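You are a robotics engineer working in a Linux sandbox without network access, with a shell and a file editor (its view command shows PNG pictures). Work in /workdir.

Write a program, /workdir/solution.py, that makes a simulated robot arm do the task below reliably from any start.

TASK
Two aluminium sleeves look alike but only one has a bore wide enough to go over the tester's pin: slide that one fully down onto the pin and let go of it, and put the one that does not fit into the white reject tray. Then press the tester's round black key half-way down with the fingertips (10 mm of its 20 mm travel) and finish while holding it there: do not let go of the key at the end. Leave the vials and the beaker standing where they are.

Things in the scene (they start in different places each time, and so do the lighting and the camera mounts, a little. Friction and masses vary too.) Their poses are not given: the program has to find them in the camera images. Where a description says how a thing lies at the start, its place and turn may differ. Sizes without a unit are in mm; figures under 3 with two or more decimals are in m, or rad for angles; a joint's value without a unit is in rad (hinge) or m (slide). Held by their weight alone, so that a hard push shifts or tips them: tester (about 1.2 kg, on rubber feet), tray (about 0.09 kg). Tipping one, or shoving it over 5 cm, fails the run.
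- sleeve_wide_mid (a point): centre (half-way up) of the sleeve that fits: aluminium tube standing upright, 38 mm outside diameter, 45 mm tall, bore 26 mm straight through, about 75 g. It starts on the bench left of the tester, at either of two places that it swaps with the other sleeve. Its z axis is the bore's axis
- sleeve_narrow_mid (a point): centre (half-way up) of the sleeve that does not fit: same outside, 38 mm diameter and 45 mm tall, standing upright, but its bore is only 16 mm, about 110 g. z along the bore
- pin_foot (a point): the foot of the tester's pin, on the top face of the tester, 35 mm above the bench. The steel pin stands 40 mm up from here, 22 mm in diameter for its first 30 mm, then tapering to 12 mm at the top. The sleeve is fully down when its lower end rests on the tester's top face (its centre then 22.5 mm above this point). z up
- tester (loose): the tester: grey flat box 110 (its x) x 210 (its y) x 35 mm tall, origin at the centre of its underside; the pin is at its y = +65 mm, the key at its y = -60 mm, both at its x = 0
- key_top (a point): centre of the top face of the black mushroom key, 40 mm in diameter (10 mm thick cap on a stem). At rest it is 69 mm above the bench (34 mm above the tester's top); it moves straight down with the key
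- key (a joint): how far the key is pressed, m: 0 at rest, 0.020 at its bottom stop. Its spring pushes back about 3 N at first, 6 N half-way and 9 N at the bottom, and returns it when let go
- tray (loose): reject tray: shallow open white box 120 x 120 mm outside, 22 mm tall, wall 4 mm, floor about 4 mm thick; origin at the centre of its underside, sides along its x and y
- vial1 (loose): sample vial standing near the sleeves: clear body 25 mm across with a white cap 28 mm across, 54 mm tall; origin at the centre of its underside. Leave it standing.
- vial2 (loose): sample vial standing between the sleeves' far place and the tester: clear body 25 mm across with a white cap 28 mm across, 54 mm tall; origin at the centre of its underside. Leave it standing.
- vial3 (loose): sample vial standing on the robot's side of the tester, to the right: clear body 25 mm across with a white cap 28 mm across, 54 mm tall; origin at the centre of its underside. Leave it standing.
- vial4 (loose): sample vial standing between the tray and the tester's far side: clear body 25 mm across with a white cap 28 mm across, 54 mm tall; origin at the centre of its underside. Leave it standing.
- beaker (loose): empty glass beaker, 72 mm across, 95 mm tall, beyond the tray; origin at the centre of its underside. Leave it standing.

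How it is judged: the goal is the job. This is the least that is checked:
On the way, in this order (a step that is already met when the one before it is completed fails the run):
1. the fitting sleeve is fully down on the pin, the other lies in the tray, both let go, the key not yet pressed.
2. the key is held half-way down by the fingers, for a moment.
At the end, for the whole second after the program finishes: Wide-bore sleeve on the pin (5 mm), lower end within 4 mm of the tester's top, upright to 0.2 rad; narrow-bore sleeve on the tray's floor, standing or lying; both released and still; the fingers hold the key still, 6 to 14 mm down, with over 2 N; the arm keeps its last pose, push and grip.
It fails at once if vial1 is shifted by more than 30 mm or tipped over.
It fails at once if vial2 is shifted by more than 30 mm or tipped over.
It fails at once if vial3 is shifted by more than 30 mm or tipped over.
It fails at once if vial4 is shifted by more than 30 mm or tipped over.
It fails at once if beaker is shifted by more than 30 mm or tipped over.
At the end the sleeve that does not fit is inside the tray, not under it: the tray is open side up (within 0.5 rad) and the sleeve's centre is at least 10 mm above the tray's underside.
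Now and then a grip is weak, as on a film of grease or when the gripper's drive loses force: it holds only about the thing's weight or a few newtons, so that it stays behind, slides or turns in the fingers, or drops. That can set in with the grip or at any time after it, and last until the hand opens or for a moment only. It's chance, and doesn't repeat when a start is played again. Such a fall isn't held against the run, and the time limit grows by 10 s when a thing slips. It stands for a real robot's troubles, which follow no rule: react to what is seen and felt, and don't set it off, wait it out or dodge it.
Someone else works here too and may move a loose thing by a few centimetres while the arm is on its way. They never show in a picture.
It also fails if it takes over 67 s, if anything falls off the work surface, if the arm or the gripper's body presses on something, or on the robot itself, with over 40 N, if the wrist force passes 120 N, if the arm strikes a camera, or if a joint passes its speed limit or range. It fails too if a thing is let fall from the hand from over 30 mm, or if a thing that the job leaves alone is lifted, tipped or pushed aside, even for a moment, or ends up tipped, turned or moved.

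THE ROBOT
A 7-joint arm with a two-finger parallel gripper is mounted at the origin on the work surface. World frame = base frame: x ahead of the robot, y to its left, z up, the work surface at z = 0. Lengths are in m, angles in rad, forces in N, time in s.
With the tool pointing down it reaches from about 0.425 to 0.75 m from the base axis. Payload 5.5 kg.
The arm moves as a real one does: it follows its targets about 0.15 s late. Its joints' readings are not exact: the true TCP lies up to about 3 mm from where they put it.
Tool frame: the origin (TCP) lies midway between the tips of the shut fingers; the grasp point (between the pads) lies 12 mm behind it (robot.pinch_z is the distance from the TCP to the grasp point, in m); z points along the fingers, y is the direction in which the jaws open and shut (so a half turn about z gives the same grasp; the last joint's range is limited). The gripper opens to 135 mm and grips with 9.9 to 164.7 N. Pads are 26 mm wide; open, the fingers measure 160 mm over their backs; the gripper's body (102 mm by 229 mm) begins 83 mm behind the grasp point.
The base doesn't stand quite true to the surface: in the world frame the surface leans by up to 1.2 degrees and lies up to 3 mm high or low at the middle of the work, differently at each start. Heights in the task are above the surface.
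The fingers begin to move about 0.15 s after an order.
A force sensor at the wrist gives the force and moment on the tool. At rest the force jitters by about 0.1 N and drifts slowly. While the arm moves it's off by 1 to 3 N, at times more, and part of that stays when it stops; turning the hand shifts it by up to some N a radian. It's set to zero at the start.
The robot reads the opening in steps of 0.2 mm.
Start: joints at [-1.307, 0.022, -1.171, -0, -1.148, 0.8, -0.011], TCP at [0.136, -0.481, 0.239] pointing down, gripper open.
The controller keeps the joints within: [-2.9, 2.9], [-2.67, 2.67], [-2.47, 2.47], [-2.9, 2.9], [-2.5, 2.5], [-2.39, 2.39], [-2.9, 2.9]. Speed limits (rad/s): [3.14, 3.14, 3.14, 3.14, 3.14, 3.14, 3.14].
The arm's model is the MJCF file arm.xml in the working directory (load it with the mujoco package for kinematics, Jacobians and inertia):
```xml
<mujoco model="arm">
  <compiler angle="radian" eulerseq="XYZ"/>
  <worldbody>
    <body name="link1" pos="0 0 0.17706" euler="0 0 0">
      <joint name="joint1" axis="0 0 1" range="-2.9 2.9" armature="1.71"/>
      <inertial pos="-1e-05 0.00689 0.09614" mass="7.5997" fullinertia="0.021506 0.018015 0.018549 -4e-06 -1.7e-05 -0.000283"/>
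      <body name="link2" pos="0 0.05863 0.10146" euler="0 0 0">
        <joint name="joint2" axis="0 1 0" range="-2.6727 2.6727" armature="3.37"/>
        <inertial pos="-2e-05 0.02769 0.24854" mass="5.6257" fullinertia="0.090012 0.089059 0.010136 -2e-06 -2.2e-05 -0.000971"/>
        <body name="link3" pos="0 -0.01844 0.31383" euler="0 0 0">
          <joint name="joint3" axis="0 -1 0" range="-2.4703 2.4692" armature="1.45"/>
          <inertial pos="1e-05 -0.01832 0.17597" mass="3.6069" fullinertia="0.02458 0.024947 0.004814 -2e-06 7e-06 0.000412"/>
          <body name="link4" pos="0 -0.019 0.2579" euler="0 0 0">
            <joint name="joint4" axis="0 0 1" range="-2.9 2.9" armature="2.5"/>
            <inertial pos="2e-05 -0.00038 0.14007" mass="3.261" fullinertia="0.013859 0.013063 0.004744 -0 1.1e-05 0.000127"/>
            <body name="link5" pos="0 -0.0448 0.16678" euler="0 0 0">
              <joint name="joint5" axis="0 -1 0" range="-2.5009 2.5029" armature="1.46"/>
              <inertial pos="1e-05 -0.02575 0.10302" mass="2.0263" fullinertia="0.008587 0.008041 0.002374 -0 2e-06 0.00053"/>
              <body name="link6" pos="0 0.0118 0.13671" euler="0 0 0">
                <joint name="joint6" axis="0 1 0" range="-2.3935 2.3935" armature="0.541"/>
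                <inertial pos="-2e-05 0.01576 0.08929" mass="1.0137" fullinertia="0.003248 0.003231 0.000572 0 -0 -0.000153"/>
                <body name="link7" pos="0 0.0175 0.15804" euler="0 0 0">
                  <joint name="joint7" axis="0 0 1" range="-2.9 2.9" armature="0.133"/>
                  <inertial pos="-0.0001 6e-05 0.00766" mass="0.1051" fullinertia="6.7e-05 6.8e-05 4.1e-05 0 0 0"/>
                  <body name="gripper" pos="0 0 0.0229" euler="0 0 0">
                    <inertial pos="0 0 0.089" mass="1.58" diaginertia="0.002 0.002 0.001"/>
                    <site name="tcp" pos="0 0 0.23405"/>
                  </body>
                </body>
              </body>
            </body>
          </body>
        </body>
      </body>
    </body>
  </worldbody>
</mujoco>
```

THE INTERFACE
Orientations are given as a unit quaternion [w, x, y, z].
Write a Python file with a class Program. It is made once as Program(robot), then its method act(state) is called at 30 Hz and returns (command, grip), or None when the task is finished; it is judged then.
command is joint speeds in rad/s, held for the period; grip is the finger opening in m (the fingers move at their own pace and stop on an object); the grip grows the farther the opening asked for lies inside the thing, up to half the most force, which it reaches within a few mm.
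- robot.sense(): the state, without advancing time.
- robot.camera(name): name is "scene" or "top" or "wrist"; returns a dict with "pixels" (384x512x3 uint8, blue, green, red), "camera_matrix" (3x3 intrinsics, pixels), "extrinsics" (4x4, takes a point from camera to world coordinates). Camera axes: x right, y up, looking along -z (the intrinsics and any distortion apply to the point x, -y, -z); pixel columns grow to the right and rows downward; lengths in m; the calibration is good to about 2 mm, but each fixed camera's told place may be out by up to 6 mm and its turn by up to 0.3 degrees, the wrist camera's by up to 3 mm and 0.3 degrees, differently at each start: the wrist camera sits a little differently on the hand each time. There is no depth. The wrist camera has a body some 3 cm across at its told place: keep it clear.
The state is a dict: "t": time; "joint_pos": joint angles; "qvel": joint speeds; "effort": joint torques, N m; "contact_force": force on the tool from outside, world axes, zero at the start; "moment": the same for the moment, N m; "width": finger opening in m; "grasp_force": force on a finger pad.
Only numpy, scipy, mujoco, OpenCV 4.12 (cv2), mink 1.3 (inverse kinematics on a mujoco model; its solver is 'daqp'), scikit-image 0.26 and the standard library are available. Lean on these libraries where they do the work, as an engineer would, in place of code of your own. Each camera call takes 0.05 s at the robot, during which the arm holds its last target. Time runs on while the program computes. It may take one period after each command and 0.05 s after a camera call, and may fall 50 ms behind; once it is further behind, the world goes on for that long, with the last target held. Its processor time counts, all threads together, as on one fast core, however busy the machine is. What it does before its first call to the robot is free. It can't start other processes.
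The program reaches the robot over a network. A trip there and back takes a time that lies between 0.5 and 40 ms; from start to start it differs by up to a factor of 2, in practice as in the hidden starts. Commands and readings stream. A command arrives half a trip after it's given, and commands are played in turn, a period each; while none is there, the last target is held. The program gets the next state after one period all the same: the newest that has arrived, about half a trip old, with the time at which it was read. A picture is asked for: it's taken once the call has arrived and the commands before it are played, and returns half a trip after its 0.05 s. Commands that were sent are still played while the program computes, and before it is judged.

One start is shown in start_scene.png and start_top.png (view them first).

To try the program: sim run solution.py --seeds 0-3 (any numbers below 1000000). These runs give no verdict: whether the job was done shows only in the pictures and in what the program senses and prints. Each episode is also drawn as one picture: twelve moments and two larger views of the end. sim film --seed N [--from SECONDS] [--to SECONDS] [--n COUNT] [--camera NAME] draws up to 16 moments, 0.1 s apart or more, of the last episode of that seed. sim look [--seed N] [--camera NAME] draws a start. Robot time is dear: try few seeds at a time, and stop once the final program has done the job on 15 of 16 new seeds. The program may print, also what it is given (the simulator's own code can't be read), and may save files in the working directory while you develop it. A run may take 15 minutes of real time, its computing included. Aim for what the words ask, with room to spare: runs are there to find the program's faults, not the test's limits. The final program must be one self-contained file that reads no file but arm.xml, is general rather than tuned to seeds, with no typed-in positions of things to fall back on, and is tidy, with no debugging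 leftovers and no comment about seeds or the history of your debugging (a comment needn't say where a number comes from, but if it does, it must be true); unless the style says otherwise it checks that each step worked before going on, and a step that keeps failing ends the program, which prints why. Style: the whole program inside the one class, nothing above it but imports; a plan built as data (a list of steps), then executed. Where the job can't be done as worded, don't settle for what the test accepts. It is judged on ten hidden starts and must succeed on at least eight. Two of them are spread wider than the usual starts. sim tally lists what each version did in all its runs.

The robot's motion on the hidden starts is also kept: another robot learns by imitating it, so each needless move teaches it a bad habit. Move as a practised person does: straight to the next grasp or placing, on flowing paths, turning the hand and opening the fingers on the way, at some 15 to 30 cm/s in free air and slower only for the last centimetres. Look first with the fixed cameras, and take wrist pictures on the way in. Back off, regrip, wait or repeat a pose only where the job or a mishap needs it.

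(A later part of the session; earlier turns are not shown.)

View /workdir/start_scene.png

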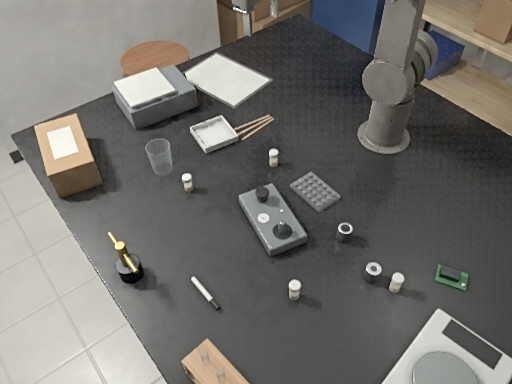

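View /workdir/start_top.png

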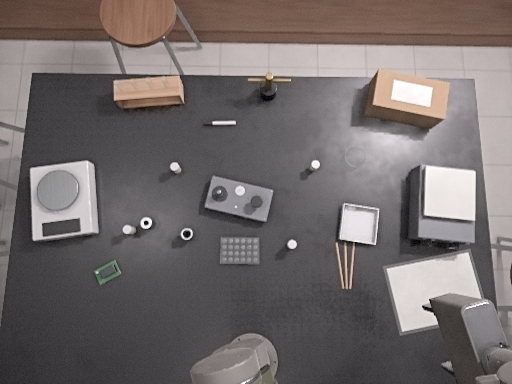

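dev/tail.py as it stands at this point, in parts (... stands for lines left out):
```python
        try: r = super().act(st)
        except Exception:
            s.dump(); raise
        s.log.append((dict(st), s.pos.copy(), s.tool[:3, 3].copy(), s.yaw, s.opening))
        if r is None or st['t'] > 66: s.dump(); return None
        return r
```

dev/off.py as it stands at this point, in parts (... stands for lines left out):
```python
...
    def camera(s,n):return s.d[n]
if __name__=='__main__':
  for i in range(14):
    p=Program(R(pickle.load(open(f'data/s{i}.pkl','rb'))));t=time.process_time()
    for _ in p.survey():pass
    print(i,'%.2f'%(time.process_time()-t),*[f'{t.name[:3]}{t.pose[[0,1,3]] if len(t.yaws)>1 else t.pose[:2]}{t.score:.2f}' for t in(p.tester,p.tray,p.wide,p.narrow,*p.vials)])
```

```bash
cd /workdir; cp solution.py dev/v1.py; cat > solution.py <<'E'
from collections import deque
from types import SimpleNamespace

import cv2
import mink
import mujoco
import numpy as np
from scipy.optimize import least_squares
from scipy.spatial import cKDTree
from scipy.spatial.transform import Rotation


class Program:
    """Puts the wide sleeve on the pin and the narrow one in the tray, then holds the key half-way.

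    Every step is a generator that yields once per control period. Things are found by fitting
    their outlines to picture edges; a thing's pose is (x, y, z of its underside, yaw).
    The hand's attitude is a yaw, and a tilt about the jaw axis that is zero when it points down.
    """

    DT = 1 / 30
    TRIES = 4
    STEP_TIME = 20.0

    SLEEVE_H, SLEEVE_R = 0.045, 0.019
    VIAL_H, VIAL_R = 0.054, 0.014
    BEAKER_H, BEAKER_R = 0.095, 0.036
    TESTER_H, PIN_H, KEY_H = 0.035, 0.075, 0.069
    TESTER_HALF = (0.055, 0.105)
    PIN_Y, KEY_Y, KEY_PRESS = 0.065, -0.060, 0.010
    TRAY_HALF, TRAY_H, TRAY_FLOOR = 0.060, 0.022, 0.004

    OPEN, GRIP, SHUT = 0.062, 0.030, 0.0
    FIRM = 25.0             # pad force below which the grip counts as weak
    PINCH = 0.0115          # grasp point behind the fingertips
    GRIP_H = 0.019          # fingertips above a standing sleeve's lower end
    CRUISE_H = 0.125        # fingertips above the bench between places
    INNER_REACH = 0.42
    SPEED, SPEED_Z, SPEED_TURN = 0.28, 0.20, 1.5
    BRAKE, ACCEL = 0.7, 1.1

    class Failed(Exception):
        """A step's check did not pass."""

    # ------------------------------------------------------------------ plan

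    def __init__(self, robot):
        cv2.setNumThreads(1)
        self.robot = robot
        model = mujoco.MjModel.from_xml_path("arm.xml")
        self.target, self.sensed = mink.Configuration(model), mink.Configuration(model)
        self.tool_task = mink.FrameTask("tcp", "site", 1.0, 1.0)
        self.posture_task = mink.PostureTask(model, [0, 0.01, 0.01, 0.03, 0.01, 0.01, 0], gain=0.02)
        self.limits = [mink.ConfigurationLimit(model, min_distance_from_limits=0.05),
                       mink.VelocityLimit(model, {f"joint{i}": 2.4 for i in range(1, 8)})]
        self.make_things()

        self.forces = deque(maxlen=15)
        self.read(robot.sense())
        self.target.update(self.state["joint_pos"])
        self.posture_task.set_target(self.state["joint_pos"])
        self.pos, self.vel = self.tool[:3, 3].copy(), np.zeros(3)
        self.attitude, self.spin = np.array([np.arctan2(-self.tool[0, 1], self.tool[1, 1]), 0.0]), np.zeros(2)
        self.opening = self.state["width"]
        self.exit_z = -np.inf       # height to gain before moving sideways
        self.held = None
        self.levels = {}            # points of the bench measured by the wrist camera

        # (name, action, arguments, the step to go back to when its check fails)
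        plan = [
            ("survey the bench", self.survey, (), "survey the bench"),
            ("pick the wide sleeve", self.pick, (self.wide,), "pick the wide sleeve"),
            ("slide it onto the pin", self.put_on_pin, (self.wide,), "pick the wide sleeve"),
            ("pick the narrow sleeve", self.pick, (self.narrow,), "pick the narrow sleeve"),
            ("put it in the tray", self.put_in_tray, (self.narrow,), "pick the narrow sleeve"),
            ("hold the key half-way", self.press_key, (), "hold the key half-way"),
        ]
        self.run = self.execute(plan)

    def execute(self, plan):
        names = [step[0] for step in plan]
        failures = dict.fromkeys(names, 0)
        index = 0
        while index < len(plan):
            name, action, arguments, fallback = plan[index]
            deadline = self.state["t"] + self.STEP_TIME
            try:
                for _ in action(*arguments):
                    yield
                    if self.state["t"] > deadline:
                        raise self.Failed("it takes too long")
                index += 1
            except self.Failed as reason:
                failures[name] += 1
                print(f"{self.state['t']:.1f} s: could not {name}: {reason}")
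                if failures[name] >= self.TRIES:
                    print(f"Stopping: '{name}' failed {self.TRIES} times.")
                    return
                index = names.index(fallback)
        print(f"Done after {self.state['t']:.1f} s.")

    def act(self, state):
        self.read(state)
        if next(self.run, "finished") == "finished":
            return None
        self.tool_task.set_target(mink.SE3.from_rotation_and_translation(
            mink.SO3.from_matrix(self.hand_axes(self.attitude)), self.pos))
        speeds = mink.solve_ik(self.target, [self.tool_task, self.posture_task], self.DT, "daqp",
                               damping=1e-6, limits=self.limits)
        self.target.integrate_inplace(speeds, self.DT)
        return speeds, self.opening

    def read(self, state):
        self.state = state
        self.sensed.update(state["joint_pos"])
        self.tool = self.sensed.get_transform_frame_to_world("tcp", "site").as_matrix()
        self.forces.append(np.array(state["contact_force"]))

    # ----------------------------------------------------------------- steps

    def survey(self):
        """Find everything with the two fixed cameras."""
        yield
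        self.wrist_shot = self.robot.camera("wrist")
        self.mount = np.linalg.inv(self.tool) @ self.wrist_shot["extrinsics"]
        views = [self.picture("top"), self.picture("scene")]
        taken = []
        for group in ([self.tester], [self.tray], [self.narrow], [self.wide], self.vials, [self.beaker]):
            scores = self.bench_scores(views, group[0])
            for thing in group:
                thing.pose, score = self.best(scores, taken)
                if score < 0.45 and thing in (self.tester, self.tray, self.narrow, self.wide):
                    raise self.Failed(f"the {thing.name} is not to be seen")
                taken += self.footprint(thing)
        self.clutter = self.find_clutter(views[0], taken)

    def pick(self, sleeve):
        if self.held and self.held.slipping:
            yield from self.put_aside()
        if self.held:
            return
        if sleeve.lost:
            yield from self.search(sleeve)
        if sleeve.placed:
            return
        if sleeve.lying:
            yield from self.grip_lying(sleeve)
            if sleeve is self.narrow:
                return
            yield from self.put_aside(stand_up=True)
        yield from self.grip_standing(sleeve)

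    def put_on_pin(self, sleeve):
        if sleeve.placed:
            return

        def aim(height=self.PIN_H - self.TESTER_H + 0.003):
            pin = self.on_tester(self.PIN_Y)
            attitude = np.array([self.bearing(pin), 0.0])
            return self.carrying_to(pin + [0, 0, height], attitude), attitude

        yield from self.travel(aim, 0.0, [self.tester], arrival_speed=0.05)
        yield from self.set_down(aim(0.0)[0], 0.05, 0.012)
        yield from self.let_go(self.on_tester(self.PIN_Y))
        yield from self.rise(sleeve.pose[2] + self.SLEEVE_H + 0.01)
        sleeve.placed = self.is_on_pin(self.picture("wrist"))
        if not sleeve.placed:
            sleeve.lost = True
            raise self.Failed("the sleeve is not seen down on the pin")

    def put_in_tray(self, sleeve):
        if sleeve.placed:
            return

        def aim(height=0.008):
            floor = self.tray.pose[:3] + [0, 0, self.TRAY_FLOOR + height]
            attitude = self.roomiest_yaw(floor + [0, 0, self.GRIP_H], [self.tray, sleeve])
            return self.carrying_to(floor, attitude), attitude

        yield from self.travel(aim, 0.03, [self.tray], arrival_speed=0.04)
        floor = self.tray.pose[:3] + [0, 0, self.TRAY_FLOOR]
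        yield from self.set_down(self.carrying_to(floor, self.attitude), 0.04, 0.012)
        yield from self.let_go(floor)
        yield from self.rise(sleeve.pose[2] + self.SLEEVE_H + 0.01)
        sleeve.placed = self.is_in_tray(self.picture("wrist"))
        if not sleeve.placed:
            sleeve.lost = True
            raise self.Failed("the sleeve is not seen in the tray")

    def press_key(self):
        self.opening = self.SHUT

        def aim():
            key = self.on_tester(self.KEY_Y) + [0, 0, self.KEY_H - self.TESTER_H + 0.007]
            return key, np.array([self.bearing(key), 0.0])

        yield from self.travel(aim, 0.0, [self.tester], arrival_speed=0.03)
        goal, attitude = aim()
        top = self.tester.pose[2] + self.KEY_H
        free = self.resting_force()[2]
        goal[2] = top - 0.02
        while self.state["grasp_force"] < 0.6 and self.forces[-1][2] - free < 3.5:
            if self.tool[2, 3] < top - 0.008:
                yield from self.back_off()
                raise self.Failed("the key was not felt")
            yield self.steer(goal, attitude, speed_z=0.03)
        goal[2] = self.tool[2, 3] - self.KEY_PRESS
        while abs(self.pos[2] - goal[2]) > 1e-4:
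            yield self.steer(goal, attitude, speed_z=0.03)
        yield from self.wait(0.35)
        # The spring gives about 6 N half-way, shared by the two fingertips.
        pushes = (self.forces[-1][2] - free, 2 * self.state["grasp_force"])
        self.debug("key", goal[2] + self.KEY_PRESS - top, pushes)
        if not any(4.0 < push < 7.5 for push in pushes):
            yield from self.back_off()
            raise self.Failed(f"the key pushes back with {pushes[0]:.1f} N")

    # -------------------------------------------------- gripping and placing

    def grip_standing(self, sleeve):
        def aim():
            tips = sleeve.pose[:3] + [0, 0, self.GRIP_H]
            return tips, self.roomiest_yaw(tips, [sleeve])

        self.opening = self.OPEN
        neighbours = [thing for thing in (self.narrow, *self.vials) if thing is not sleeve]
        yield from self.travel(aim, self.VIAL_H - self.GRIP_H, [sleeve, *neighbours])
        yield from self.close_on(sleeve)
        # The fingers have centred the sleeve: see exactly where it sits in the hand.
        fit = self.refine(self.picture("wrist", fingers=False), sleeve, sleeve.pose)
        self.debug("grip", fit and (fit.pose - sleeve.pose, fit.score))
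        if fit and fit.score > 0.5 and np.linalg.norm(fit.pose - sleeve.pose) < 0.012:
            sleeve.pose = fit.pose
        self.hold(sleeve, self.SLEEVE_H / 2)

    def grip_lying(self, sleeve):
        """Grip across the sleeve; the wide one with the hand tilted, so that it can be stood up."""
        centre = sleeve.pose[:3] + [0, 0, self.SLEEVE_R + 0.004]
        bearing = self.bearing(centre)
        turn = (sleeve.pose[3] - bearing + np.pi / 2) % np.pi - np.pi / 2
        tilts = (-0.6, -0.45, -0.3) if sleeve is self.wide else (0.0,)
        attitudes = np.array([[bearing + t, tilt] for t in (turn, turn - np.copysign(np.pi, turn))
                              for tilt in tilts if abs(t) < 2.5])
        tips = centre + self.PINCH * self.hand_axes(attitudes)[:, :, 2]
        room = self.room(tips, attitudes, self.obstacles([sleeve]))
        choice = np.argmin(self.awkwardness(tips, attitudes, room) + attitudes[:, 1])
        self.debug("lying", sleeve.pose, attitudes, room, choice)
        if room[choice] < -0.004:
            sleeve.lost = True
            raise self.Failed("there is no room for the fingers round the fallen sleeve")
        self.opening = self.OPEN
        yield from self.travel(lambda: (tips[choice], attitudes[choice]), self.VIAL_H, [])
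        yield from self.close_on(sleeve)
        self.hold(sleeve, self.SLEEVE_R)

    def close_on(self, sleeve):
        self.vel[:] = 0.0
        yield from self.wait(0.5, lambda: np.linalg.norm(self.tool[:3, 3] - self.pos) < 0.007)
        self.opening = self.GRIP
        yield from self.wait(0.8, lambda: self.state["grasp_force"] > 2)
        yield from self.wait(0.07)
        self.exit_z = self.pos[2] + self.VIAL_H - 0.012
        if not self.gripping():
            sleeve.lost = sleeve.lying
            self.opening = self.OPEN
            yield from self.wait(0.3)
            raise self.Failed("the fingers did not shut on the sleeve")

    def hold(self, sleeve, half_height):
        centre = sleeve.pose[:3] + [0, 0, half_height]
        self.held = SimpleNamespace(sleeve=sleeve, half_height=half_height, tilt=self.attitude[1], slipping=False,
                                    centre=(centre - self.pos) @ self.hand_axes(self.attitude))

    def carrying_to(self, point, attitude):
        """Where the fingertips must be for the held sleeve's underside to be at the point."""
        return point + [0, 0, self.held.half_height] - self.hand_axes(attitude) @ self.held.centre

    def gripping(self):
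        return abs(self.state["width"] - 2 * self.SLEEVE_R + 0.001) < 0.004

    def check_grip(self, far_to_go=False):
        """Notice a sleeve that is gone, or a grip too weak to carry it any distance."""
        if not self.held:
            return
        sleeve = self.held.sleeve
        if not self.gripping():
            sleeve.lost = sleeve.lying or np.linalg.norm(self.tool[:2, 3] - sleeve.pose[:2]) > 0.02
            if sleeve.lost:
                sleeve.pose[:2] = self.tool[:2, 3]
            self.held = None
            raise self.Failed("the sleeve slipped out of the fingers")
        if far_to_go and not self.held.slipping and self.state["grasp_force"] < self.FIRM:
            self.held.slipping = True
            raise self.Failed("the grip has gone weak")

    def check_seat(self, view):
        """Notice a sleeve that has slid or turned in the fingers."""
        if not self.held or self.held.sleeve.lying:
            return
        centre = view.tool[:3, :3] @ self.held.centre + view.tool[:3, 3]
        expected = np.append(centre - [0, 0, self.SLEEVE_H / 2], 0.0)
        bare = self.make_view(self.wrist_shot, view.tool @ self.mount, wrist=True, fingers=False)
        bare.grey = view.grey
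        fit = self.refine(bare, self.held.sleeve, expected, either_way=True)
        shift = np.inf
        if fit:
            rims = self.project(view, np.array([expected[:3], fit.pose[:3]]) + [0, 0, self.SLEEVE_H])
            shift = np.linalg.norm(rims[1] - rims[0])
        self.debug("seat", shift, fit and ((fit.pose - expected)[:3] * 1e3, fit.score))

    def set_down(self, seat, speed, slack):
        """Lower the held sleeve until it rests, at most `slack` above the seat, giving way sideways."""
        free, goal, caught = self.resting_force(), seat - [0, 0, 0.012], 0.0
        while True:
            self.check_grip()
            force = self.forces[-1] - free
            above = self.tool[2, 3] - seat[2]
            weak = self.state["grasp_force"] < self.FIRM
            if (force[2] > 3 and above < slack) or above < (0.001 if weak else -0.007):
                break
            side = np.linalg.norm(force[:2])
            if side > 3:
                goal[:2] += force[:2] / side * min(0.015, 0.004 * (side - 3)) * self.DT
            if force[2] > 6:
                caught += self.DT
                self.pos[2], self.vel[2] = self.tool[2, 3] - 0.001, 0.0
                if caught > 0.7:
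                    self.held.slipping = True
                    yield from self.back_off()
                    raise self.Failed("the sleeve is caught on the way down")
            sink = np.interp(self.pos[2] - seat[2], [0.001, 0.008], [0.012, speed])
            yield self.steer(goal, self.attitude, speed_z=sink)
        self.debug("touch", above, force)
        self.pos[2], self.vel[:] = self.tool[2, 3], 0.0

    def let_go(self, place):
        self.held.sleeve.pose[:3] = place
        self.held = None
        self.opening = self.OPEN
        yield from self.wait(1.0, lambda: self.state["width"] > 2 * self.SLEEVE_R + 0.004)

    # -------------------------------------------------------------- recovery

    def put_aside(self, stand_up=False):
        """Set the held sleeve down on free bench and let go, to take a fresh grip."""
        held, sleeve = self.held, self.held.sleeve
        held.slipping = True
        if stand_up:
            # Turned to within 0.35 rad of upright, the sleeve settles on its end when let go.
            tilt = min(0.95, held.tilt + 1.4)
            lean = np.pi / 2 - (tilt - held.tilt)
            held.half_height = self.SLEEVE_H / 2 * np.cos(lean) + self.SLEEVE_R * np.sin(lean)
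            spot, attitude = self.free_spot(tilt)
        elif np.linalg.norm(self.pos[:2] - sleeve.pose[:2]) < 0.02:
            spot, attitude = sleeve.pose[:3].copy(), self.attitude.copy()
        else:
            spot, attitude = self.free_spot(held.tilt)
        seat = self.carrying_to(spot, attitude)
        yield from self.travel(lambda: (seat + [0, 0, 0.02], attitude), 0.015, [], arrival_speed=0.035)
        yield from self.set_down(seat, 0.035, 0.035)
        yield from self.let_go(spot)
        self.exit_z = spot[2] + self.SLEEVE_H + 0.015
        sleeve.lying = sleeve.lost = sleeve.lying and not stand_up
        if stand_up:
            yield from self.wait(0.2)
            yield from self.rise(self.exit_z + 0.02)

    def free_spot(self, tilt):
        """The handiest place on the bench, and attitude, with room for the sleeve and the hand."""
        obstacles = self.obstacles([self.held.sleeve])
        grid = np.mgrid[-0.3:0.3:0.02, -0.3:0.3:0.02].reshape(2, -1).T + self.pos[:2] + 0.15 * self.vel[:2]
        radius = np.linalg.norm(grid, axis=1)
        grid = grid[(radius > self.INNER_REACH) & (radius < 0.68) & (grid[:, 0] > 0.25)]
        for thing in (self.tester, self.tray):
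            for centre, size in self.footprint(thing):
                grid = grid[np.linalg.norm(grid - centre, axis=1) > size]
        crowding = np.maximum(0.06 - cKDTree(obstacles[:, :2]).query(grid)[0], 0)
        costs = 100 * crowding + 5 * np.linalg.norm(grid - self.pos[:2] - 0.15 * self.vel[:2], axis=1)
        options = []
        for index in np.argsort(costs)[:60 if tilt else 1]:
            spot = np.append(grid[index], self.bench_z(grid[index]))
            yaws = self.bearing(spot) + np.linspace(-2.1, 2.1, 15) if tilt else self.attitude[:1]
            attitudes = np.column_stack([yaws, np.full(len(yaws), tilt)])
            tips = self.carrying_to(spot, attitudes)
            total = costs[index] + self.awkwardness(tips, attitudes, self.room(tips, attitudes, obstacles))
            options.append((total.min(), spot, attitudes[total.argmin()]))
        return min(options, key=lambda option: option[0])[1:]

    def search(self, sleeve):
        """Look down on the place where the sleeve was lost; failing that, ask the fixed cameras."""
        spot = sleeve.pose[:2].copy()
        self.opening = self.OPEN
        self.exit_z = max(self.exit_z, self.bench_z(spot) + self.PIN_H + 0.015)
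        for _ in range(3):
            reach = np.clip(np.linalg.norm(spot) + 0.05, self.INNER_REACH, 0.74)
            vantage = np.append(spot / np.linalg.norm(spot) * reach, self.bench_z(spot) + 0.17)
            attitude = np.array([self.bearing(spot), 0.0])
            yield from self.rise(self.exit_z)
            while np.linalg.norm(self.tool[:3, 3] - vantage) + 0.05 * np.abs(attitude - self.attitude).max() > 0.005:
                yield self.steer(vantage, attitude)
            view = self.picture("wrist")
            for thing in (self.tester, self.tray):
                if self.in_sight(thing) > 0.5:
                    self.locate(view, thing)
            sleeve.placed = self.is_on_pin(view) if sleeve is self.wide else self.is_in_tray(view)
            if sleeve.placed:
                sleeve.pose[:3] = self.on_tester(self.PIN_Y) if sleeve is self.wide else self.tray.pose[:3]
                sleeve.lost = False
                return
            score, pose, lying = self.sighting(view, sleeve, spot, (0.18, 0.18))
            self.debug("sighting", score, pose, lying)
            if score > 0.5:
                sleeve.pose, sleeve.lying = pose, lying
                if self.in_sight(self.fallen if lying else sleeve, pose) > 0.95:
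                    sleeve.lost = False
                    return
            else:
                views = [self.picture("top"), self.picture("scene")]
                sightings = [self.sighting(view, sleeve, (0.5, 0.0), (0.3, 0.58)) for view in views]
                self.debug("fixed", sightings)
                pose = max(sightings, key=lambda sighting: sighting[0])[1]
            spot = pose[:2]
        raise self.Failed(f"the {sleeve.name} is nowhere to be seen")

    # ---------------------------------------------------------------- motion

    def steer(self, goal, attitude, speed=SPEED, speed_z=SPEED_Z):
        """Advance the commanded pose one period towards the goal, at bounded speed and acceleration."""
        def ease(distance, top_speed, brake):
            knee = 0.06 * brake
            return np.sign(distance) * np.minimum(top_speed, np.sqrt(2 * brake * abs(distance) + knee ** 2) - knee)

        gap = goal - self.pos
        distance = np.linalg.norm(gap[:2])
        wanted = np.append(self.heading(goal) * ease(distance, speed, self.BRAKE), ease(gap[2], speed_z, self.BRAKE))
        wanted *= min(1.0, self.SPEED / (np.linalg.norm(wanted) + 1e-9))
        change, most = wanted - self.vel, self.ACCEL * self.DT
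        change[:2] *= min(1.0, most / (np.linalg.norm(change[:2]) + 1e-9))
        change[2] = np.clip(change[2], -most, most)
        self.vel += change
        self.pos += self.vel * self.DT

        # Turning is spread over the way, and ends a little before it.
        turn = attitude - self.attitude
        time_left = max(0.1, (distance - 0.05) / self.SPEED)
        top_spin = np.minimum(self.SPEED_TURN * speed / self.SPEED * np.array([1.0, 0.5]), abs(turn) / time_left)
        self.spin += np.clip(ease(turn, top_spin, 3.0) - self.spin, -5 * self.DT, 5 * self.DT)
        self.attitude = self.attitude + self.spin * self.DT

    def heading(self, goal):
        """Direction to the goal: straight, unless that passes too close to the robot's base."""
        gap = (goal - self.pos)[:2]
        radius = np.linalg.norm(self.pos[:2])
        keep_out = min(self.INNER_REACH, np.linalg.norm(goal[:2]) - 0.005)
        inward = self.bearing(-self.pos)
        angle = (self.bearing(gap) - inward + np.pi) % (2 * np.pi) - np.pi
        tangent = np.arcsin(min(1.0, keep_out / radius))
        if abs(angle) < tangent and gap @ gap > radius ** 2 - keep_out ** 2:
            angle = np.copysign(tangent, angle)
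        return np.array([np.cos(inward + angle), np.sin(inward + angle)])

    def travel(self, aim, rim, watched, arrival_speed=0.0):
        """Arc up, across and down to aim(), taking wrist pictures of the watched things on the way in.

        The hand is lined up by the time it is `rim` above the goal, and goes lower only once a
        picture from there has confirmed the place of the first watched thing.
        """
        seeing, glances, misses, last_look, confirmed = iter(()), 0, 0, -np.inf, not watched
        goal, attitude = aim()
        while True:
            distance = np.linalg.norm((goal - self.pos)[:2])
            hover = goal[2] + rim + 0.03 * misses
            if next(seeing, "idle") != "idle":
                goal, attitude = aim()
            elif not confirmed and distance < 0.15:
                waited = self.state["t"] - last_look
                final = distance < 0.004 and self.pos[2] < hover + 0.016 and waited > (0.45 if misses else 0.15)
                if final or (glances < 2 and distance > 0.012 and waited > 0.35 and self.in_sight(watched[0]) > 0.55):
                    before, view = watched[0].pose.copy(), self.picture("wrist")
                    seen = self.locate(view, watched[0])
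                    seeing = self.look_around(view, watched, final)
                    glances, last_look = glances + 1, self.state["t"]
                    misses = 0 if seen else misses + final
                    if misses > 2:
                        watched[0].lost = True
                        raise self.Failed(f"the {watched[0].name} is not where it was")
                    confirmed = final and seen and np.linalg.norm((watched[0].pose - before)[:2]) < 0.03
                    goal, attitude = aim()
            hover = goal[2] + rim + 0.03 * misses
            self.funnel(goal, attitude, hover, goal[2] - 0.003 * (arrival_speed > 0) if confirmed else hover + 0.004,
                        arrival_speed)
            yield
            self.check_grip(far_to_go=distance > 0.05)
            if self.forces[-1][2] - self.resting_force()[2] > 10:
                if self.held:
                    self.held.slipping = True
                yield from self.back_off()
                raise self.Failed("something is in the way")
            if confirmed and self.pos[2] < goal[2] + 0.0005 and self.offset(goal, attitude) < 0.003:
                return

    def offset(self, goal, attitude):
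        """How far the hand is from being lined up over the goal."""
        return np.linalg.norm((goal - self.pos)[:2]) + 0.05 * np.abs(attitude - self.attitude).max()

    def funnel(self, goal, attitude, hover, lowest, arrival_speed):
        """Steer one period along a funnel: high while far from the goal, lower as the hand lines up."""
        offset = self.offset(goal, attitude)
        cruise = max(self.bench_z(self.pos) + self.CRUISE_H, hover + 0.02)
        height = np.interp(offset, [0.002, 0.004, 0.015, 0.05], [lowest, hover + 0.004, hover + 0.015, cruise])
        if self.pos[2] > self.exit_z + 0.015:
            self.exit_z = -np.inf
        if offset > 0.004:
            height = max(height, self.exit_z + 0.02)
        speed_z = self.SPEED_Z
        if height < self.pos[2]:
            landing = np.sqrt(max(arrival_speed, 0.07) ** 2 + 0.6 * max(0.0, self.pos[2] - goal[2] - 0.005))
            glide = max(0.03, (self.pos[2] - height) * self.SPEED / (offset + 1e-6))
            speed_z = min(speed_z, landing, glide)
        clear = max(self.exit_z, min(hover - 0.01, goal[2] + 0.03))
        speed = np.interp(self.pos[2], [clear, clear + 0.015], [0.01, self.SPEED])
        self.steer(np.append(goal[:2], height), attitude, speed, speed_z)

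    def rise(self, height):
        """Go straight up through the given height without stopping."""
        goal = np.append(self.pos[:2], height + 0.04)
        while self.pos[2] < height:
            yield self.steer(goal, self.attitude)
        self.exit_z = height - 0.005

    def back_off(self):
        self.pos, self.vel = self.tool[:3, 3] + [0, 0, 0.002], np.zeros(3)
        yield from self.rise(self.pos[2] + 0.025)

    def wait(self, seconds, until=lambda: False):
        for _ in range(round(seconds / self.DT)):
            if until():
                return
            yield

    def resting_force(self):
        return np.median(self.forces, axis=0)

    # -------------------------------------------------------------- geometry

    @staticmethod
    def turn(yaw):
        return np.array([[np.cos(yaw), -np.sin(yaw), 0], [np.sin(yaw), np.cos(yaw), 0], [0, 0, 1]])

    @staticmethod
    def hand_axes(attitude):
        return Rotation.from_euler("ZY", attitude).as_matrix() * [-1, 1, -1]

    @staticmethod
    def bearing(point):
        return np.arctan2(point[1], point[0])

    def bench_z(self, point):
        """The bench's height, from a plane through the measured points that is level where they don't tell."""
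        rows = [[1, x - 0.5, y, z] for x, y, z in self.levels.values()]
        rows = np.array(rows + [[0.5, 0, 0, 0], [0, 0.15, 0, 0], [0, 0, 0.15, 0]])
        return np.linalg.lstsq(rows[:, :3], rows[:, 3], rcond=None)[0] @ [1, point[0] - 0.5, point[1]]

    def on_tester(self, y):
        """The point of the tester's top face at the given y on its centre line."""
        return self.tester.pose[:3] + self.turn(self.tester.pose[3]) @ [0, y, self.TESTER_H]

    def footprint(self, thing):
        """Discs that cover the thing, as (centre, radius)."""
        if thing is self.tester:
            return [(self.on_tester(y)[:2], thing.radius + 0.005) for y in np.linspace(-0.06, 0.06, 5)]
        return [(thing.pose[:2], thing.radius + 0.006)]

    def obstacles(self, ignored):
        """Points on the upper parts of everything the hand might touch."""
        clouds = [self.clutter]
        for thing in self.things:
            if not any(thing is other for other in ignored):
                clouds.append(thing.body @ self.turn(thing.pose[3]).T + thing.pose[:3])
        return np.vstack(clouds)

    def room(self, tips, attitudes, obstacles):
        """The gap between the open hand and the nearest obstacle, for each of several hand poses."""
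        # Fingers, finger carriages, body and wrist camera, as (centre, half size) in the tool frame.
        boxes = [((0, 0, -0.04), (0.015, self.OPEN / 2 + 0.015, 0.04)), ((0, 0, -0.084), (0.03, 0.095, 0.012)),
                 ((0, 0, -0.175), (0.051, 0.115, 0.08)), (self.mount[:3, 3], (0.025, 0.025, 0.025))]
        reach = 0.28 if attitudes[:, 1].any() else 0.15
        near = obstacles[np.linalg.norm(obstacles[:, :2] - tips[0, :2], axis=1) < reach]
        local = (near - tips[:, None]) @ self.hand_axes(attitudes)
        gaps = np.full(len(tips), 0.05)
        for centre, half in boxes:
            gaps = np.minimum(gaps, (np.abs(local - centre) - half).max(axis=2).min(axis=1, initial=1.0))
        return gaps

    def awkwardness(self, tips, attitudes, room):
        """The cost of hand poses: little room, much turning, or the wrist too near or far from the base."""
        wrist = np.linalg.norm((tips - 0.415 * self.hand_axes(attitudes)[:, :, 2])[:, :2], axis=1)
        return (300 * np.maximum(0.016 - room, 0) + 20 * np.maximum(np.abs(wrist - 0.54) - 0.18, 0)
                + 0.3 * np.abs(attitudes[:, 0] - self.bearing(tips[0]))
                + 0.2 * np.abs(attitudes[:, 0] - self.attitude[0]))

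    def roomiest_yaw(self, tips, ignored):
        """The hand-down attitude with the least turn that keeps the hand clear of the neighbours."""
        attitudes = np.column_stack([self.bearing(tips) + np.linspace(-1.6, 1.6, 33), np.zeros(33)])
        tips = np.tile(tips, (len(attitudes), 1))
        room = self.room(tips, attitudes, self.obstacles(ignored))
        choice = np.argmin(self.awkwardness(tips, attitudes, room))
        self.debug("yaw", attitudes[choice, 0] - self.bearing(tips[0]), room[choice], room.max())
        return attitudes[choice]

    # ---------------------------------------------------------------- things

    def make_things(self):
        """Outlines are rows of a point, the horizontal normal from its light side to its dark side,
        and how much lower the edge shows when its wall faces the camera (NaN: not usable then)."""
        def circle(radius, z, x=0.0, y=0.0, light=1, count=36, wall=0.0):
            angle = np.linspace(0, 2 * np.pi, count, endpoint=False)
            normal = np.column_stack([np.cos(angle), np.sin(angle), np.zeros(count)])
            return np.column_stack([[x, y, z] + radius * normal, light * normal, np.full(count, wall)])

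        def rectangle(half_x, half_y, z, step, wall=0.0):
            xs, ys = (np.arange(step - half, half - step / 2, step) for half in (half_x, half_y))
            return np.vstack([[[s * half_x, y, z, s, 0, 0, wall] for y in ys]
                              + [[x, s * half_y, z, 0, s, 0, wall] for x in xs] for s in (-1, 1)])

        def column(radius, top, y=0.0):
            return [circle(radius, z, y=y, count=12) for z in (top, top - 0.025)]

        def thing(name, outline, body, cell, radius, yaws=(0.0,), rough=()):
            outline = np.vstack(outline)
            return SimpleNamespace(name=name, outline=outline, rough=np.vstack([outline, *rough]),
                                   body=np.vstack(body)[:, :3], z=np.median(outline[:, 2]), cell=cell, radius=radius,
                                   yaws=np.array(yaws), pose=None,
                                   close_seen=False, lost=False, lying=False, placed=False)

        # A sleeve's radii are those of its light end face, inside the chamfers.
        r, h = self.SLEEVE_R, self.SLEEVE_H
        self.wide, self.narrow = (
            thing(name, [circle(0.0184, h), circle(bore, h, light=-1)], column(r, h), 0.0015, r)
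            for name, bore in (("wide sleeve", 0.0132), ("narrow sleeve", 0.0084)))
        # A fallen sleeve shows two sharp ends, and darkens from its crest towards both sides.
        ends = [[s * h / 2, r * np.sin(a), r + r * np.cos(a), s, 0, 0, 0]
                for s in (-1, 1) for a in np.linspace(-0.7, 0.7, 16)]
        flanks = [[x, s * r * np.sin(a), r + r * np.cos(a), 0, s, 0, 0]
                  for s in (-1, 1) for a in (0.55, 0.8) for x in np.linspace(-0.019, 0.019, 10)]
        self.fallen = thing("fallen sleeve", [ends, flanks], column(r, h), 0.002, r, np.arange(0, np.pi, np.pi / 24))

        self.vials = [thing("vial", [circle(self.VIAL_R, self.VIAL_H, wall=0.008)], column(self.VIAL_R, self.VIAL_H),
                            0.0015, self.VIAL_R) for _ in range(4)]
        self.beaker = thing("beaker", [circle(self.BEAKER_R, self.BEAKER_H, count=60, wall=np.nan),
                                       circle(self.BEAKER_R - 0.004, self.BEAKER_H, count=60, light=-1)],
                            column(self.BEAKER_R, self.BEAKER_H), 0.002, self.BEAKER_R)
        rim = rectangle(self.TRAY_HALF, self.TRAY_HALF, self.TRAY_H, 0.006, self.TRAY_H)
        self.tray = thing("tray", [rim], [rim], 0.004, self.TRAY_HALF, np.arange(-0.8, 0.75, 0.1))
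        # The tester: the dark disc round the pin, the dial, the lamp and the edge of the top face.
        top = self.TESTER_H
        self.tester = thing(
            "tester",
            [circle(0.027, top, y=self.PIN_Y, light=-1, count=60), circle(0.0162, top + 0.0006, 0.026, 0.003),
             circle(0.004, top + 0.002, -0.030, 0.003, count=12),
             rectangle(*self.TESTER_HALF, top - 0.002, 0.015, np.nan)],
            [rectangle(*self.TESTER_HALF, top, 0.005), circle(0.011, self.PIN_H, y=self.PIN_Y, count=12),
             *column(0.02, self.KEY_H, self.KEY_Y)],
            0.004, self.TESTER_HALF[0], np.arange(-1.12, 1.15, 0.08),
            rough=[circle(0.02, self.KEY_H, y=self.KEY_Y, light=-1, count=24)])
        self.things = [self.tester, self.tray, self.wide, self.narrow, self.beaker, *self.vials]

    # --------------------------------------------------------------- cameras

    def picture(self, camera, fingers=True):
        shot = self.robot.camera(camera)
        view = self.make_view(shot, np.array(shot["extrinsics"]), camera == "wrist", fingers)
        view.grey = np.sqrt(cv2.cvtColor(shot["pixels"], cv2.COLOR_BGR2GRAY).astype(np.float32))
        return view

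    def make_view(self, shot, pose, wrist, fingers=True):
        """A camera's projection, and the part of its picture that the hand leaves free."""
        view = SimpleNamespace(matrix=shot["camera_matrix"] @ np.diag([1, -1, -1]) @ np.linalg.inv(pose)[:3],
                               eye=pose[:3, 3], free=np.zeros(shot["pixels"].shape[:2], np.uint8))
        view.free[3:-3, 3:-3] = 1
        if not wrist:
            return view
        view.tool = pose @ np.linalg.inv(self.mount)
        half = self.state["width"] / 2
        boxes = [((-0.2, 0.027), (-0.12, 0.12), (-0.096, -0.095))]
        if fingers:
            boxes += [((-0.017, 0.017), (s * (half - 0.003), s * (half + 0.016)), (-0.09, 0.001)) for s in (-1, 1)]
            boxes += [((-0.02, 0.02), (s * half, s * (half + 0.06)), (-0.09, -0.075)) for s in (-1, 1)]
            if self.held:
                boxes += [((-0.021, 0.021), (-0.019, 0.019), (-0.03, self.GRIP_H))]
        for box in boxes:
            corners = np.stack(np.meshgrid(*box), -1).reshape(-1, 3) @ view.tool[:3, :3].T + view.tool[:3, 3]
            cv2.fillConvexPoly(view.free, cv2.convexHull(self.project(view, corners).astype(np.int32)), 0)
        return view

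    @staticmethod
    def project(view, points):
        image = points @ view.matrix[:, :3].T + view.matrix[:, 3]
        return image[..., :2] / image[..., 2:]

    def edges(self, view, outline, pose):
        """World points and normals of the outline's edges as they show from the view."""
        turn = self.turn(pose[3])
        points, normals = outline[:, :3] @ turn.T + pose[:3], outline[:, 3:6] @ turn.T
        points[:, 2] -= np.where(np.sum((view.eye - points) * normals, axis=1) > 0, outline[:, 6], 0.0)
        usable = np.isfinite(points[:, 2])
        return points[usable], normals[usable]

    def in_sight(self, thing, pose=None):
        """The share of the thing's outline that a wrist picture taken now would show."""
        view = self.make_view(self.wrist_shot, self.tool @ self.mount, True)
        points = self.edges(view, thing.outline, thing.pose if pose is None else pose)[0]
        u, v = self.project(view, points).astype(np.float32).T[:, None]
        return cv2.remap(view.free, u, v, cv2.INTER_NEAREST).mean()

    @staticmethod
    def darkening(view, origin, axes, size):
        """The picture's fall in brightness per cell, on a level grid of `size` cells along two axes."""
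        to_image = view.matrix @ np.vstack([np.column_stack([*axes, origin]), [0, 0, 1]])
        size, flags = tuple(int(n) for n in size), cv2.WARP_INVERSE_MAP
        plan = cv2.GaussianBlur(cv2.warpPerspective(view.grey, to_image, size, flags=flags | cv2.INTER_LINEAR),
                                (0, 0), 0.8)
        free = cv2.erode(cv2.warpPerspective(view.free, to_image, size, flags=flags), np.ones((5, 5), np.uint8))
        return [cv2.Sobel(plan, -1, *order, scale=-1 / 8) * free for order in ((1, 0), (0, 1))]

    # ---------------------------------------------------------------- vision

    def scores(self, view, thing, centre, half, yaws):
        """How well the outline matches, at its best yaw, at each grid place within `half` of the centre."""
        cell, z = thing.cell, centre[2] + thing.z
        pad = int(np.hypot(*thing.rough[:, :2].T).max() / cell) + 8
        count = np.ceil(np.array(half) / cell).astype(int)
        fall = self.darkening(view, np.append(centre[:2] - (count + pad) * cell, z), cell * np.eye(3)[:2],
                              2 * (count + pad) + 1)
        fall = np.dstack(fall) / (cv2.magnitude(*fall) + 0.15)[..., None]
        maps = []
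        for yaw in yaws:
            points, normals = self.edges(view, thing.rough, np.append(centre[:3], yaw))
            rays = points - view.eye
            flat = (view.eye + rays * (z - view.eye[2]) / rays[:, 2:])[:, :2]
            cells = np.clip(np.rint((flat - centre[:2]) / cell).astype(int) + pad, 0, 2 * pad)
            stencil = np.zeros((2 * pad + 1, 2 * pad + 1, 2), np.float32)
            np.add.at(stencil, (cells[:, 1], cells[:, 0]), normals[:, :2] / len(cells))
            maps.append(cv2.matchTemplate(fall, stencil, cv2.TM_CCORR))
        xs, ys = (centre[i] + np.arange(-count[i], count[i] + 1) * cell for i in (0, 1))
        return SimpleNamespace(maps=maps, value=np.max(maps, axis=0), yaws=yaws, x=xs, y=ys, z=centre[2])

    def bench_scores(self, views, thing):
        """Scores over the arm's reach from the top view, backed by the scene view close by."""
        top, scene = (self.scores(view, thing, np.array([0.5, 0.0, 0.0]), (0.3, 0.58), thing.yaws) for view in views)
        slack = 2 * int(0.021 / thing.cell) + 1
        top.value = (top.value + cv2.dilate(scene.value, np.ones((slack, slack), np.uint8))) / 2
        return top

    @staticmethod
    def best(scores, taken=()):
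        """The best pose, and its score, outside the taken discs."""
        value, cell = scores.value.copy(), scores.x[1] - scores.x[0]
        for (x, y), radius in taken:
            centre = (round((x - scores.x[0]) / cell), round((y - scores.y[0]) / cell))
            cv2.circle(value, centre, round(radius / cell), -1.0, cv2.FILLED)
        row, column = np.unravel_index(value.argmax(), value.shape)
        yaw = scores.yaws[np.argmax([layer[row, column] for layer in scores.maps])]
        return np.array([scores.x[column], scores.y[row], scores.z, yaw]), value[row, column]

    def refine(self, view, thing, guess, either_way=False):
        """Fit the outline to the nearest edges; None if too little of it is found."""
        points, normals = self.edges(view, thing.outline, guess)
        points, normals = (points - guess[:3]) @ self.turn(guess[3]), normals @ self.turn(guess[3])
        smooth = cv2.GaussianBlur(view.grey, (0, 0), 0.7)
        pull = np.array([30.0, 0.1 if len(thing.yaws) > 1 else 1e3])

        def pixels(pose, local):
            return self.project(view, local @ self.turn(pose[3]).T + pose[:3])

        def misses(pose):
            return ((pixels(pose, points[found]) - edges[found]) * across[found]).sum(axis=1)

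        pose = guess.copy()
        for reach in (6.0, 3.0, 2.0):
            at = pixels(pose, points)
            along = pixels(pose, points + 1e-3 * np.cross([0, 0, 1], normals)) - at
            across = np.column_stack([-along[:, 1], along[:, 0]]) / np.linalg.norm(along, axis=1)[:, None]
            steps = np.arange(-reach, reach + 0.1, 0.25)
            u, v = (at[:, None] + across[:, None] * steps[:, None]).astype(np.float32).transpose(2, 0, 1)
            fall = -np.gradient(cv2.remap(smooth, u, v, cv2.INTER_CUBIC), 0.25, axis=1)
            fall = np.abs(fall) if either_way else fall
            visible = cv2.remap(view.free, u, v, cv2.INTER_NEAREST).all(axis=1)
            edges = at + across * steps[fall.argmax(axis=1)][:, None]
            found = visible & (fall.max(axis=1) > 0.1)
            if found.mean() < 0.25:
                return None
            pose = least_squares(lambda p: np.append(misses(p), pull * (p - guess)[2:]), pose, loss="soft_l1",
                                 f_scale=0.4, x_scale=[1e-3, 1e-3, 1e-3, 1e-2], max_nfev=6).x
        return SimpleNamespace(pose=pose, score=np.sum(np.abs(misses(pose)) < 1.0) / visible.sum(),
                               visible=visible.mean())

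    def locate(self, view, thing):
        """Look for the thing within a few centimetres of its last pose, and update that pose."""
        yaws = thing.pose[3] + (np.arange(-6, 7) * 0.07 if len(thing.yaws) > 1 else np.zeros(1))
        taken = [(other.pose[:2], 0.02) for other in self.things if other is not thing and not other.lost]
        guess, rough = self.best(self.scores(view, thing, thing.pose, (0.07, 0.07), yaws), taken)
        fit = self.refine(view, thing, guess)
        self.debug(thing.name, rough, fit and (fit.pose, (fit.pose - thing.pose)[:3] * 1e3, fit.score, fit.visible))
        if not fit or fit.score < 0.65 or fit.visible < 0.35 or abs(fit.pose[2] - guess[2]) > 0.022:
            return False
        # A small first correction is the fixed cameras' error, which the neighbours share.
        shift = fit.pose[:3] - thing.pose[:3]
        if not thing.close_seen and np.linalg.norm(shift[:2]) < 0.015:
            for other in self.things:
                if not other.close_seen and np.linalg.norm((other.pose - fit.pose)[:2]) < 0.15:
                    other.pose[:3] += shift
        thing.pose, thing.close_seen = fit.pose, True
        if thing.name != "vial" and abs(fit.pose[2] - self.bench_z(fit.pose)) < 0.018:
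            self.levels[thing.name] = fit.pose[:3].copy()
        return True

    def look_around(self, view, watched, final):
        """Go over the rest of a wrist picture, one thing per period: the held sleeve and close neighbours."""
        yield self.check_seat(view)
        for thing in watched[1:]:
            if np.linalg.norm((thing.pose - watched[0].pose)[:2]) < 0.11:
                yield self.locate(view, thing)

    def sighting(self, view, sleeve, spot, half):
        """The likeliest (score, pose, lying) of a lost sleeve: standing or fallen, on the bench or the tester."""
        others = [thing for thing in self.things if thing is not sleeve]
        taken = [disc for thing in others for disc in self.footprint(thing)]
        fittings = [(self.on_tester(y)[:2], 0.03) for y in (self.PIN_Y, self.KEY_Y)]
        found = []
        for shape in (sleeve, self.fallen):
            for centre, extent, avoid in ((np.append(spot, self.bench_z(spot)), half, taken),
                                          (self.on_tester(0.0), (0.11, 0.11), fittings + taken[5:])):
                pose, score = self.best(self.scores(view, shape, centre, extent, shape.yaws), avoid)
                local = (pose[:3] - self.tester.pose[:3]) @ self.turn(self.tester.pose[3])
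                if (np.abs(local[:2]) < self.TESTER_HALF).all() == (local[2] > self.TESTER_H / 2):
                    found.append((score, pose, shape is self.fallen))
        self.debug("cands", found)
        score, pose, lying = max(found, key=lambda sighting: sighting[0], default=(0.0, sleeve.pose, False))
        if lying:
            pose, score = self.best(self.scores(view, self.fallen, pose, (0.012, 0.012),
                                                pose[3] + np.arange(-5, 6) * 0.04))
        return score, pose, lying

    def is_on_pin(self, view):
        pin = np.append(self.on_tester(self.PIN_Y), 0.0)
        fit = self.refine(view, self.wide, pin, either_way=True)
        self.debug("on pin", fit and (fit.pose - pin, fit.score))
        return bool(fit and fit.score > 0.55 and np.linalg.norm((fit.pose - pin)[:2]) < 0.006
                    and abs(fit.pose[2] - pin[2]) < 0.012)

    def is_in_tray(self, view):
        """The tray's plain floor shows edges only when something is on it."""
        axes = 0.001 * self.turn(self.tray.pose[3]).T[:2]
        origin = self.tray.pose[:3] + [0, 0, self.TRAY_H] - 40 * axes.sum(axis=0)
        edges = cv2.magnitude(*self.darkening(view, origin, axes, (80, 80)))
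        self.debug("in tray", [(edges > k).sum() for k in (0.1, 0.2, 0.3, 0.4)])
        return (edges > 0.2).sum() > 60

    def find_clutter(self, view, taken):
        """Strong edges in the top view that belong to no known thing, as obstacles of a vial's height."""
        cell, origin = 0.005, np.array([0.15, -0.7, 0.01])
        edges = cv2.magnitude(*self.darkening(view, origin, cell * np.eye(3)[:2], (150, 280)))
        points = origin[:2] + cell * np.argwhere(edges.T > 0.55)
        for centre, radius in taken:
            points = points[np.linalg.norm(points - centre, axis=1) > 1.3 * radius + 0.02]
        return np.column_stack([points, np.full(len(points), self.VIAL_H)])

    def debug(self, *a):
        pass
E
python - <<'E'
s=open('/workdir/dev/tail.py').read()
i=s.index('    def debug');j=s.index('    def dump')
s=s[:i]+'''    def debug(s, *a):
        s.notes.append((s.state['t'], len(s.robot.pics)-1, a))
'''+s[j:]
s=s.replace('s.yaw, s.opening','s.attitude.copy(), s.opening')
open('/workdir/dev/tail.py','w').write(s)
s=open('/workdir/dev/show.py').read()
s=s.replace("'%.2f'%yaw","np.round(yaw*57.3)").replace("print('\\n'.join(n for n in notes if 'vial' not in n))","np.set_printoptions(precision=3,legacy='1.25');[print('%.2f'%t,k,*a) for t,k,a in notes if a[0]!='vial']")
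open('/workdir/dev/show.py','w').write(s)
E
cat > dev/off.py <<'E'
import sys,pickle,time,numpy as np,cv2
sys.path.insert(0,'.');sys.path.insert(0,'dev');from solution import Program
from rect import rect
np.set_printoptions(precision=3,suppress=True,linewidth=220,legacy='1.25')
class R:
    def __init__(s,d):s.d=d
    def sense(s):return s.d['state']
    def camera(s,n):return s.d[n]
def start(i):
    p=Program(R(pickle.load(open(f'data/s{i}.pkl','rb'))))
    for _ in p.survey():pass
    return p
def view(p,pic):
    p.robot.d=dict(p.robot.d);p.robot.d[pic[0]]=pic[1];p.read(pic[2]);return p.picture(pic[0])
if __name__=='__main__':
  ims=[]
  for i in range(12):
    t=time.process_time();p=start(i);t=time.process_time()-t
    im=rect(p.robot.d['top'],.03,.002,(.85,.2),(.6,-.6))
    for x,y,z in p.obstacles([]): im[np.clip(int((.85-x)/.002),0,324),np.clip(int((.6-y)/.002),0,599)]=(0,0,255)
    ims.append(im);p.debug=lambda *a:print('  ',*a,end='')
    t2=time.process_time()
    for s in (p.wide,p.narrow):p.roomiest_yaw(s.pose[:3]+[0,0,.019],[s])
    p.roomiest_yaw(p.tray.pose[:3]+[0,0,.023],[p.tray]);print(' t %.2f %.3f'%(t,time.process_time()-t2))
  cv2.imwrite('pics/a.png',np.vstack([np.hstack(ims[i:i+3]) for i in range(0,12,3)]))
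E
python dev/off.py
```

View /workdir/pics/a.png

```text
   yaw 0.0 0.03080403713682736 0.037000000000000005   yaw 0.0 0.030358077581551512 0.05   yaw 0.0 0.04100000000000001 0.05 t 0.69 0.005
   yaw 0.0 0.02611993719964205 0.03954737479051659   yaw 0.30000000000000016 0.016950777812743234 0.03462444304811011   yaw 0.0 0.05 0.05 t 0.67 0.006
   yaw 0.0 0.02093579532093546 0.0359610154056212   yaw 0.0 0.025044123488245425 0.03469491620806323   yaw 0.0 0.04100000000000001 0.05 t 0.70 0.005
   yaw 0.19999999999999996 0.014663882825251724 0.014663882825251724   yaw 0.0 0.03665439494608318 0.037000000000000005   yaw 0.0 0.05 0.05 t 0.69 0.006
   yaw 0.0 0.03522765218899008 0.03558909851866666   yaw 0.0 0.034316839588098495 0.037000000000000005   yaw 0.0 0.04067980057607109 0.04100000000000001 t 0.68 0.004
   yaw 0.0 0.03331766946132428 0.03694353500005093   yaw 0.0 0.026329420998387643 0.049427294773532957   yaw 0.0 0.040999999999999995 0.05 t 0.69 0.003
   yaw 0.0 0.017047004465628512 0.03241704928913772   yaw -0.10000000000000009 0.01600000000000001 0.049716143533977505   yaw -0.10000000000000009 0.015981617273589592 0.044654168844546455 t 0.69 0.005
   yaw 0.0 0.05 0.05   yaw 0.0 0.03136329122729738 0.04600000000000001   yaw 0.0 0.030063919930084206 0.04100000000000001 t 0.69 0.002
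   yaw 0.0 0.016452643726308912 0.029708159471838753   yaw -1.0 0.01953791717021546 0.03815847026179496   yaw 0.0 0.04227191388305673 0.05 t 0.72 0.004
   yaw 0.0 0.037000000000000005 0.05   yaw 0.0 0.037000000000000005 0.040230361245998075   yaw 0.0 0.04556947566553644 0.04668487860985521 t 0.73 0.002
   yaw 0.0 0.02541513779118757 0.04749520808854754   yaw 0.0 0.037000000000000005 0.037000000000000005   yaw 0.0 0.04100000000000001 0.04759955186752195 t 0.73 0.003
   yaw 0.0 0.019644882658540183 0.037000000000000005   yaw 0.0 0.037000000000000005 0.04176969832479446   yaw 0.0 0.027895537264782368 0.04100000000000001 t 0.75 0.005
```

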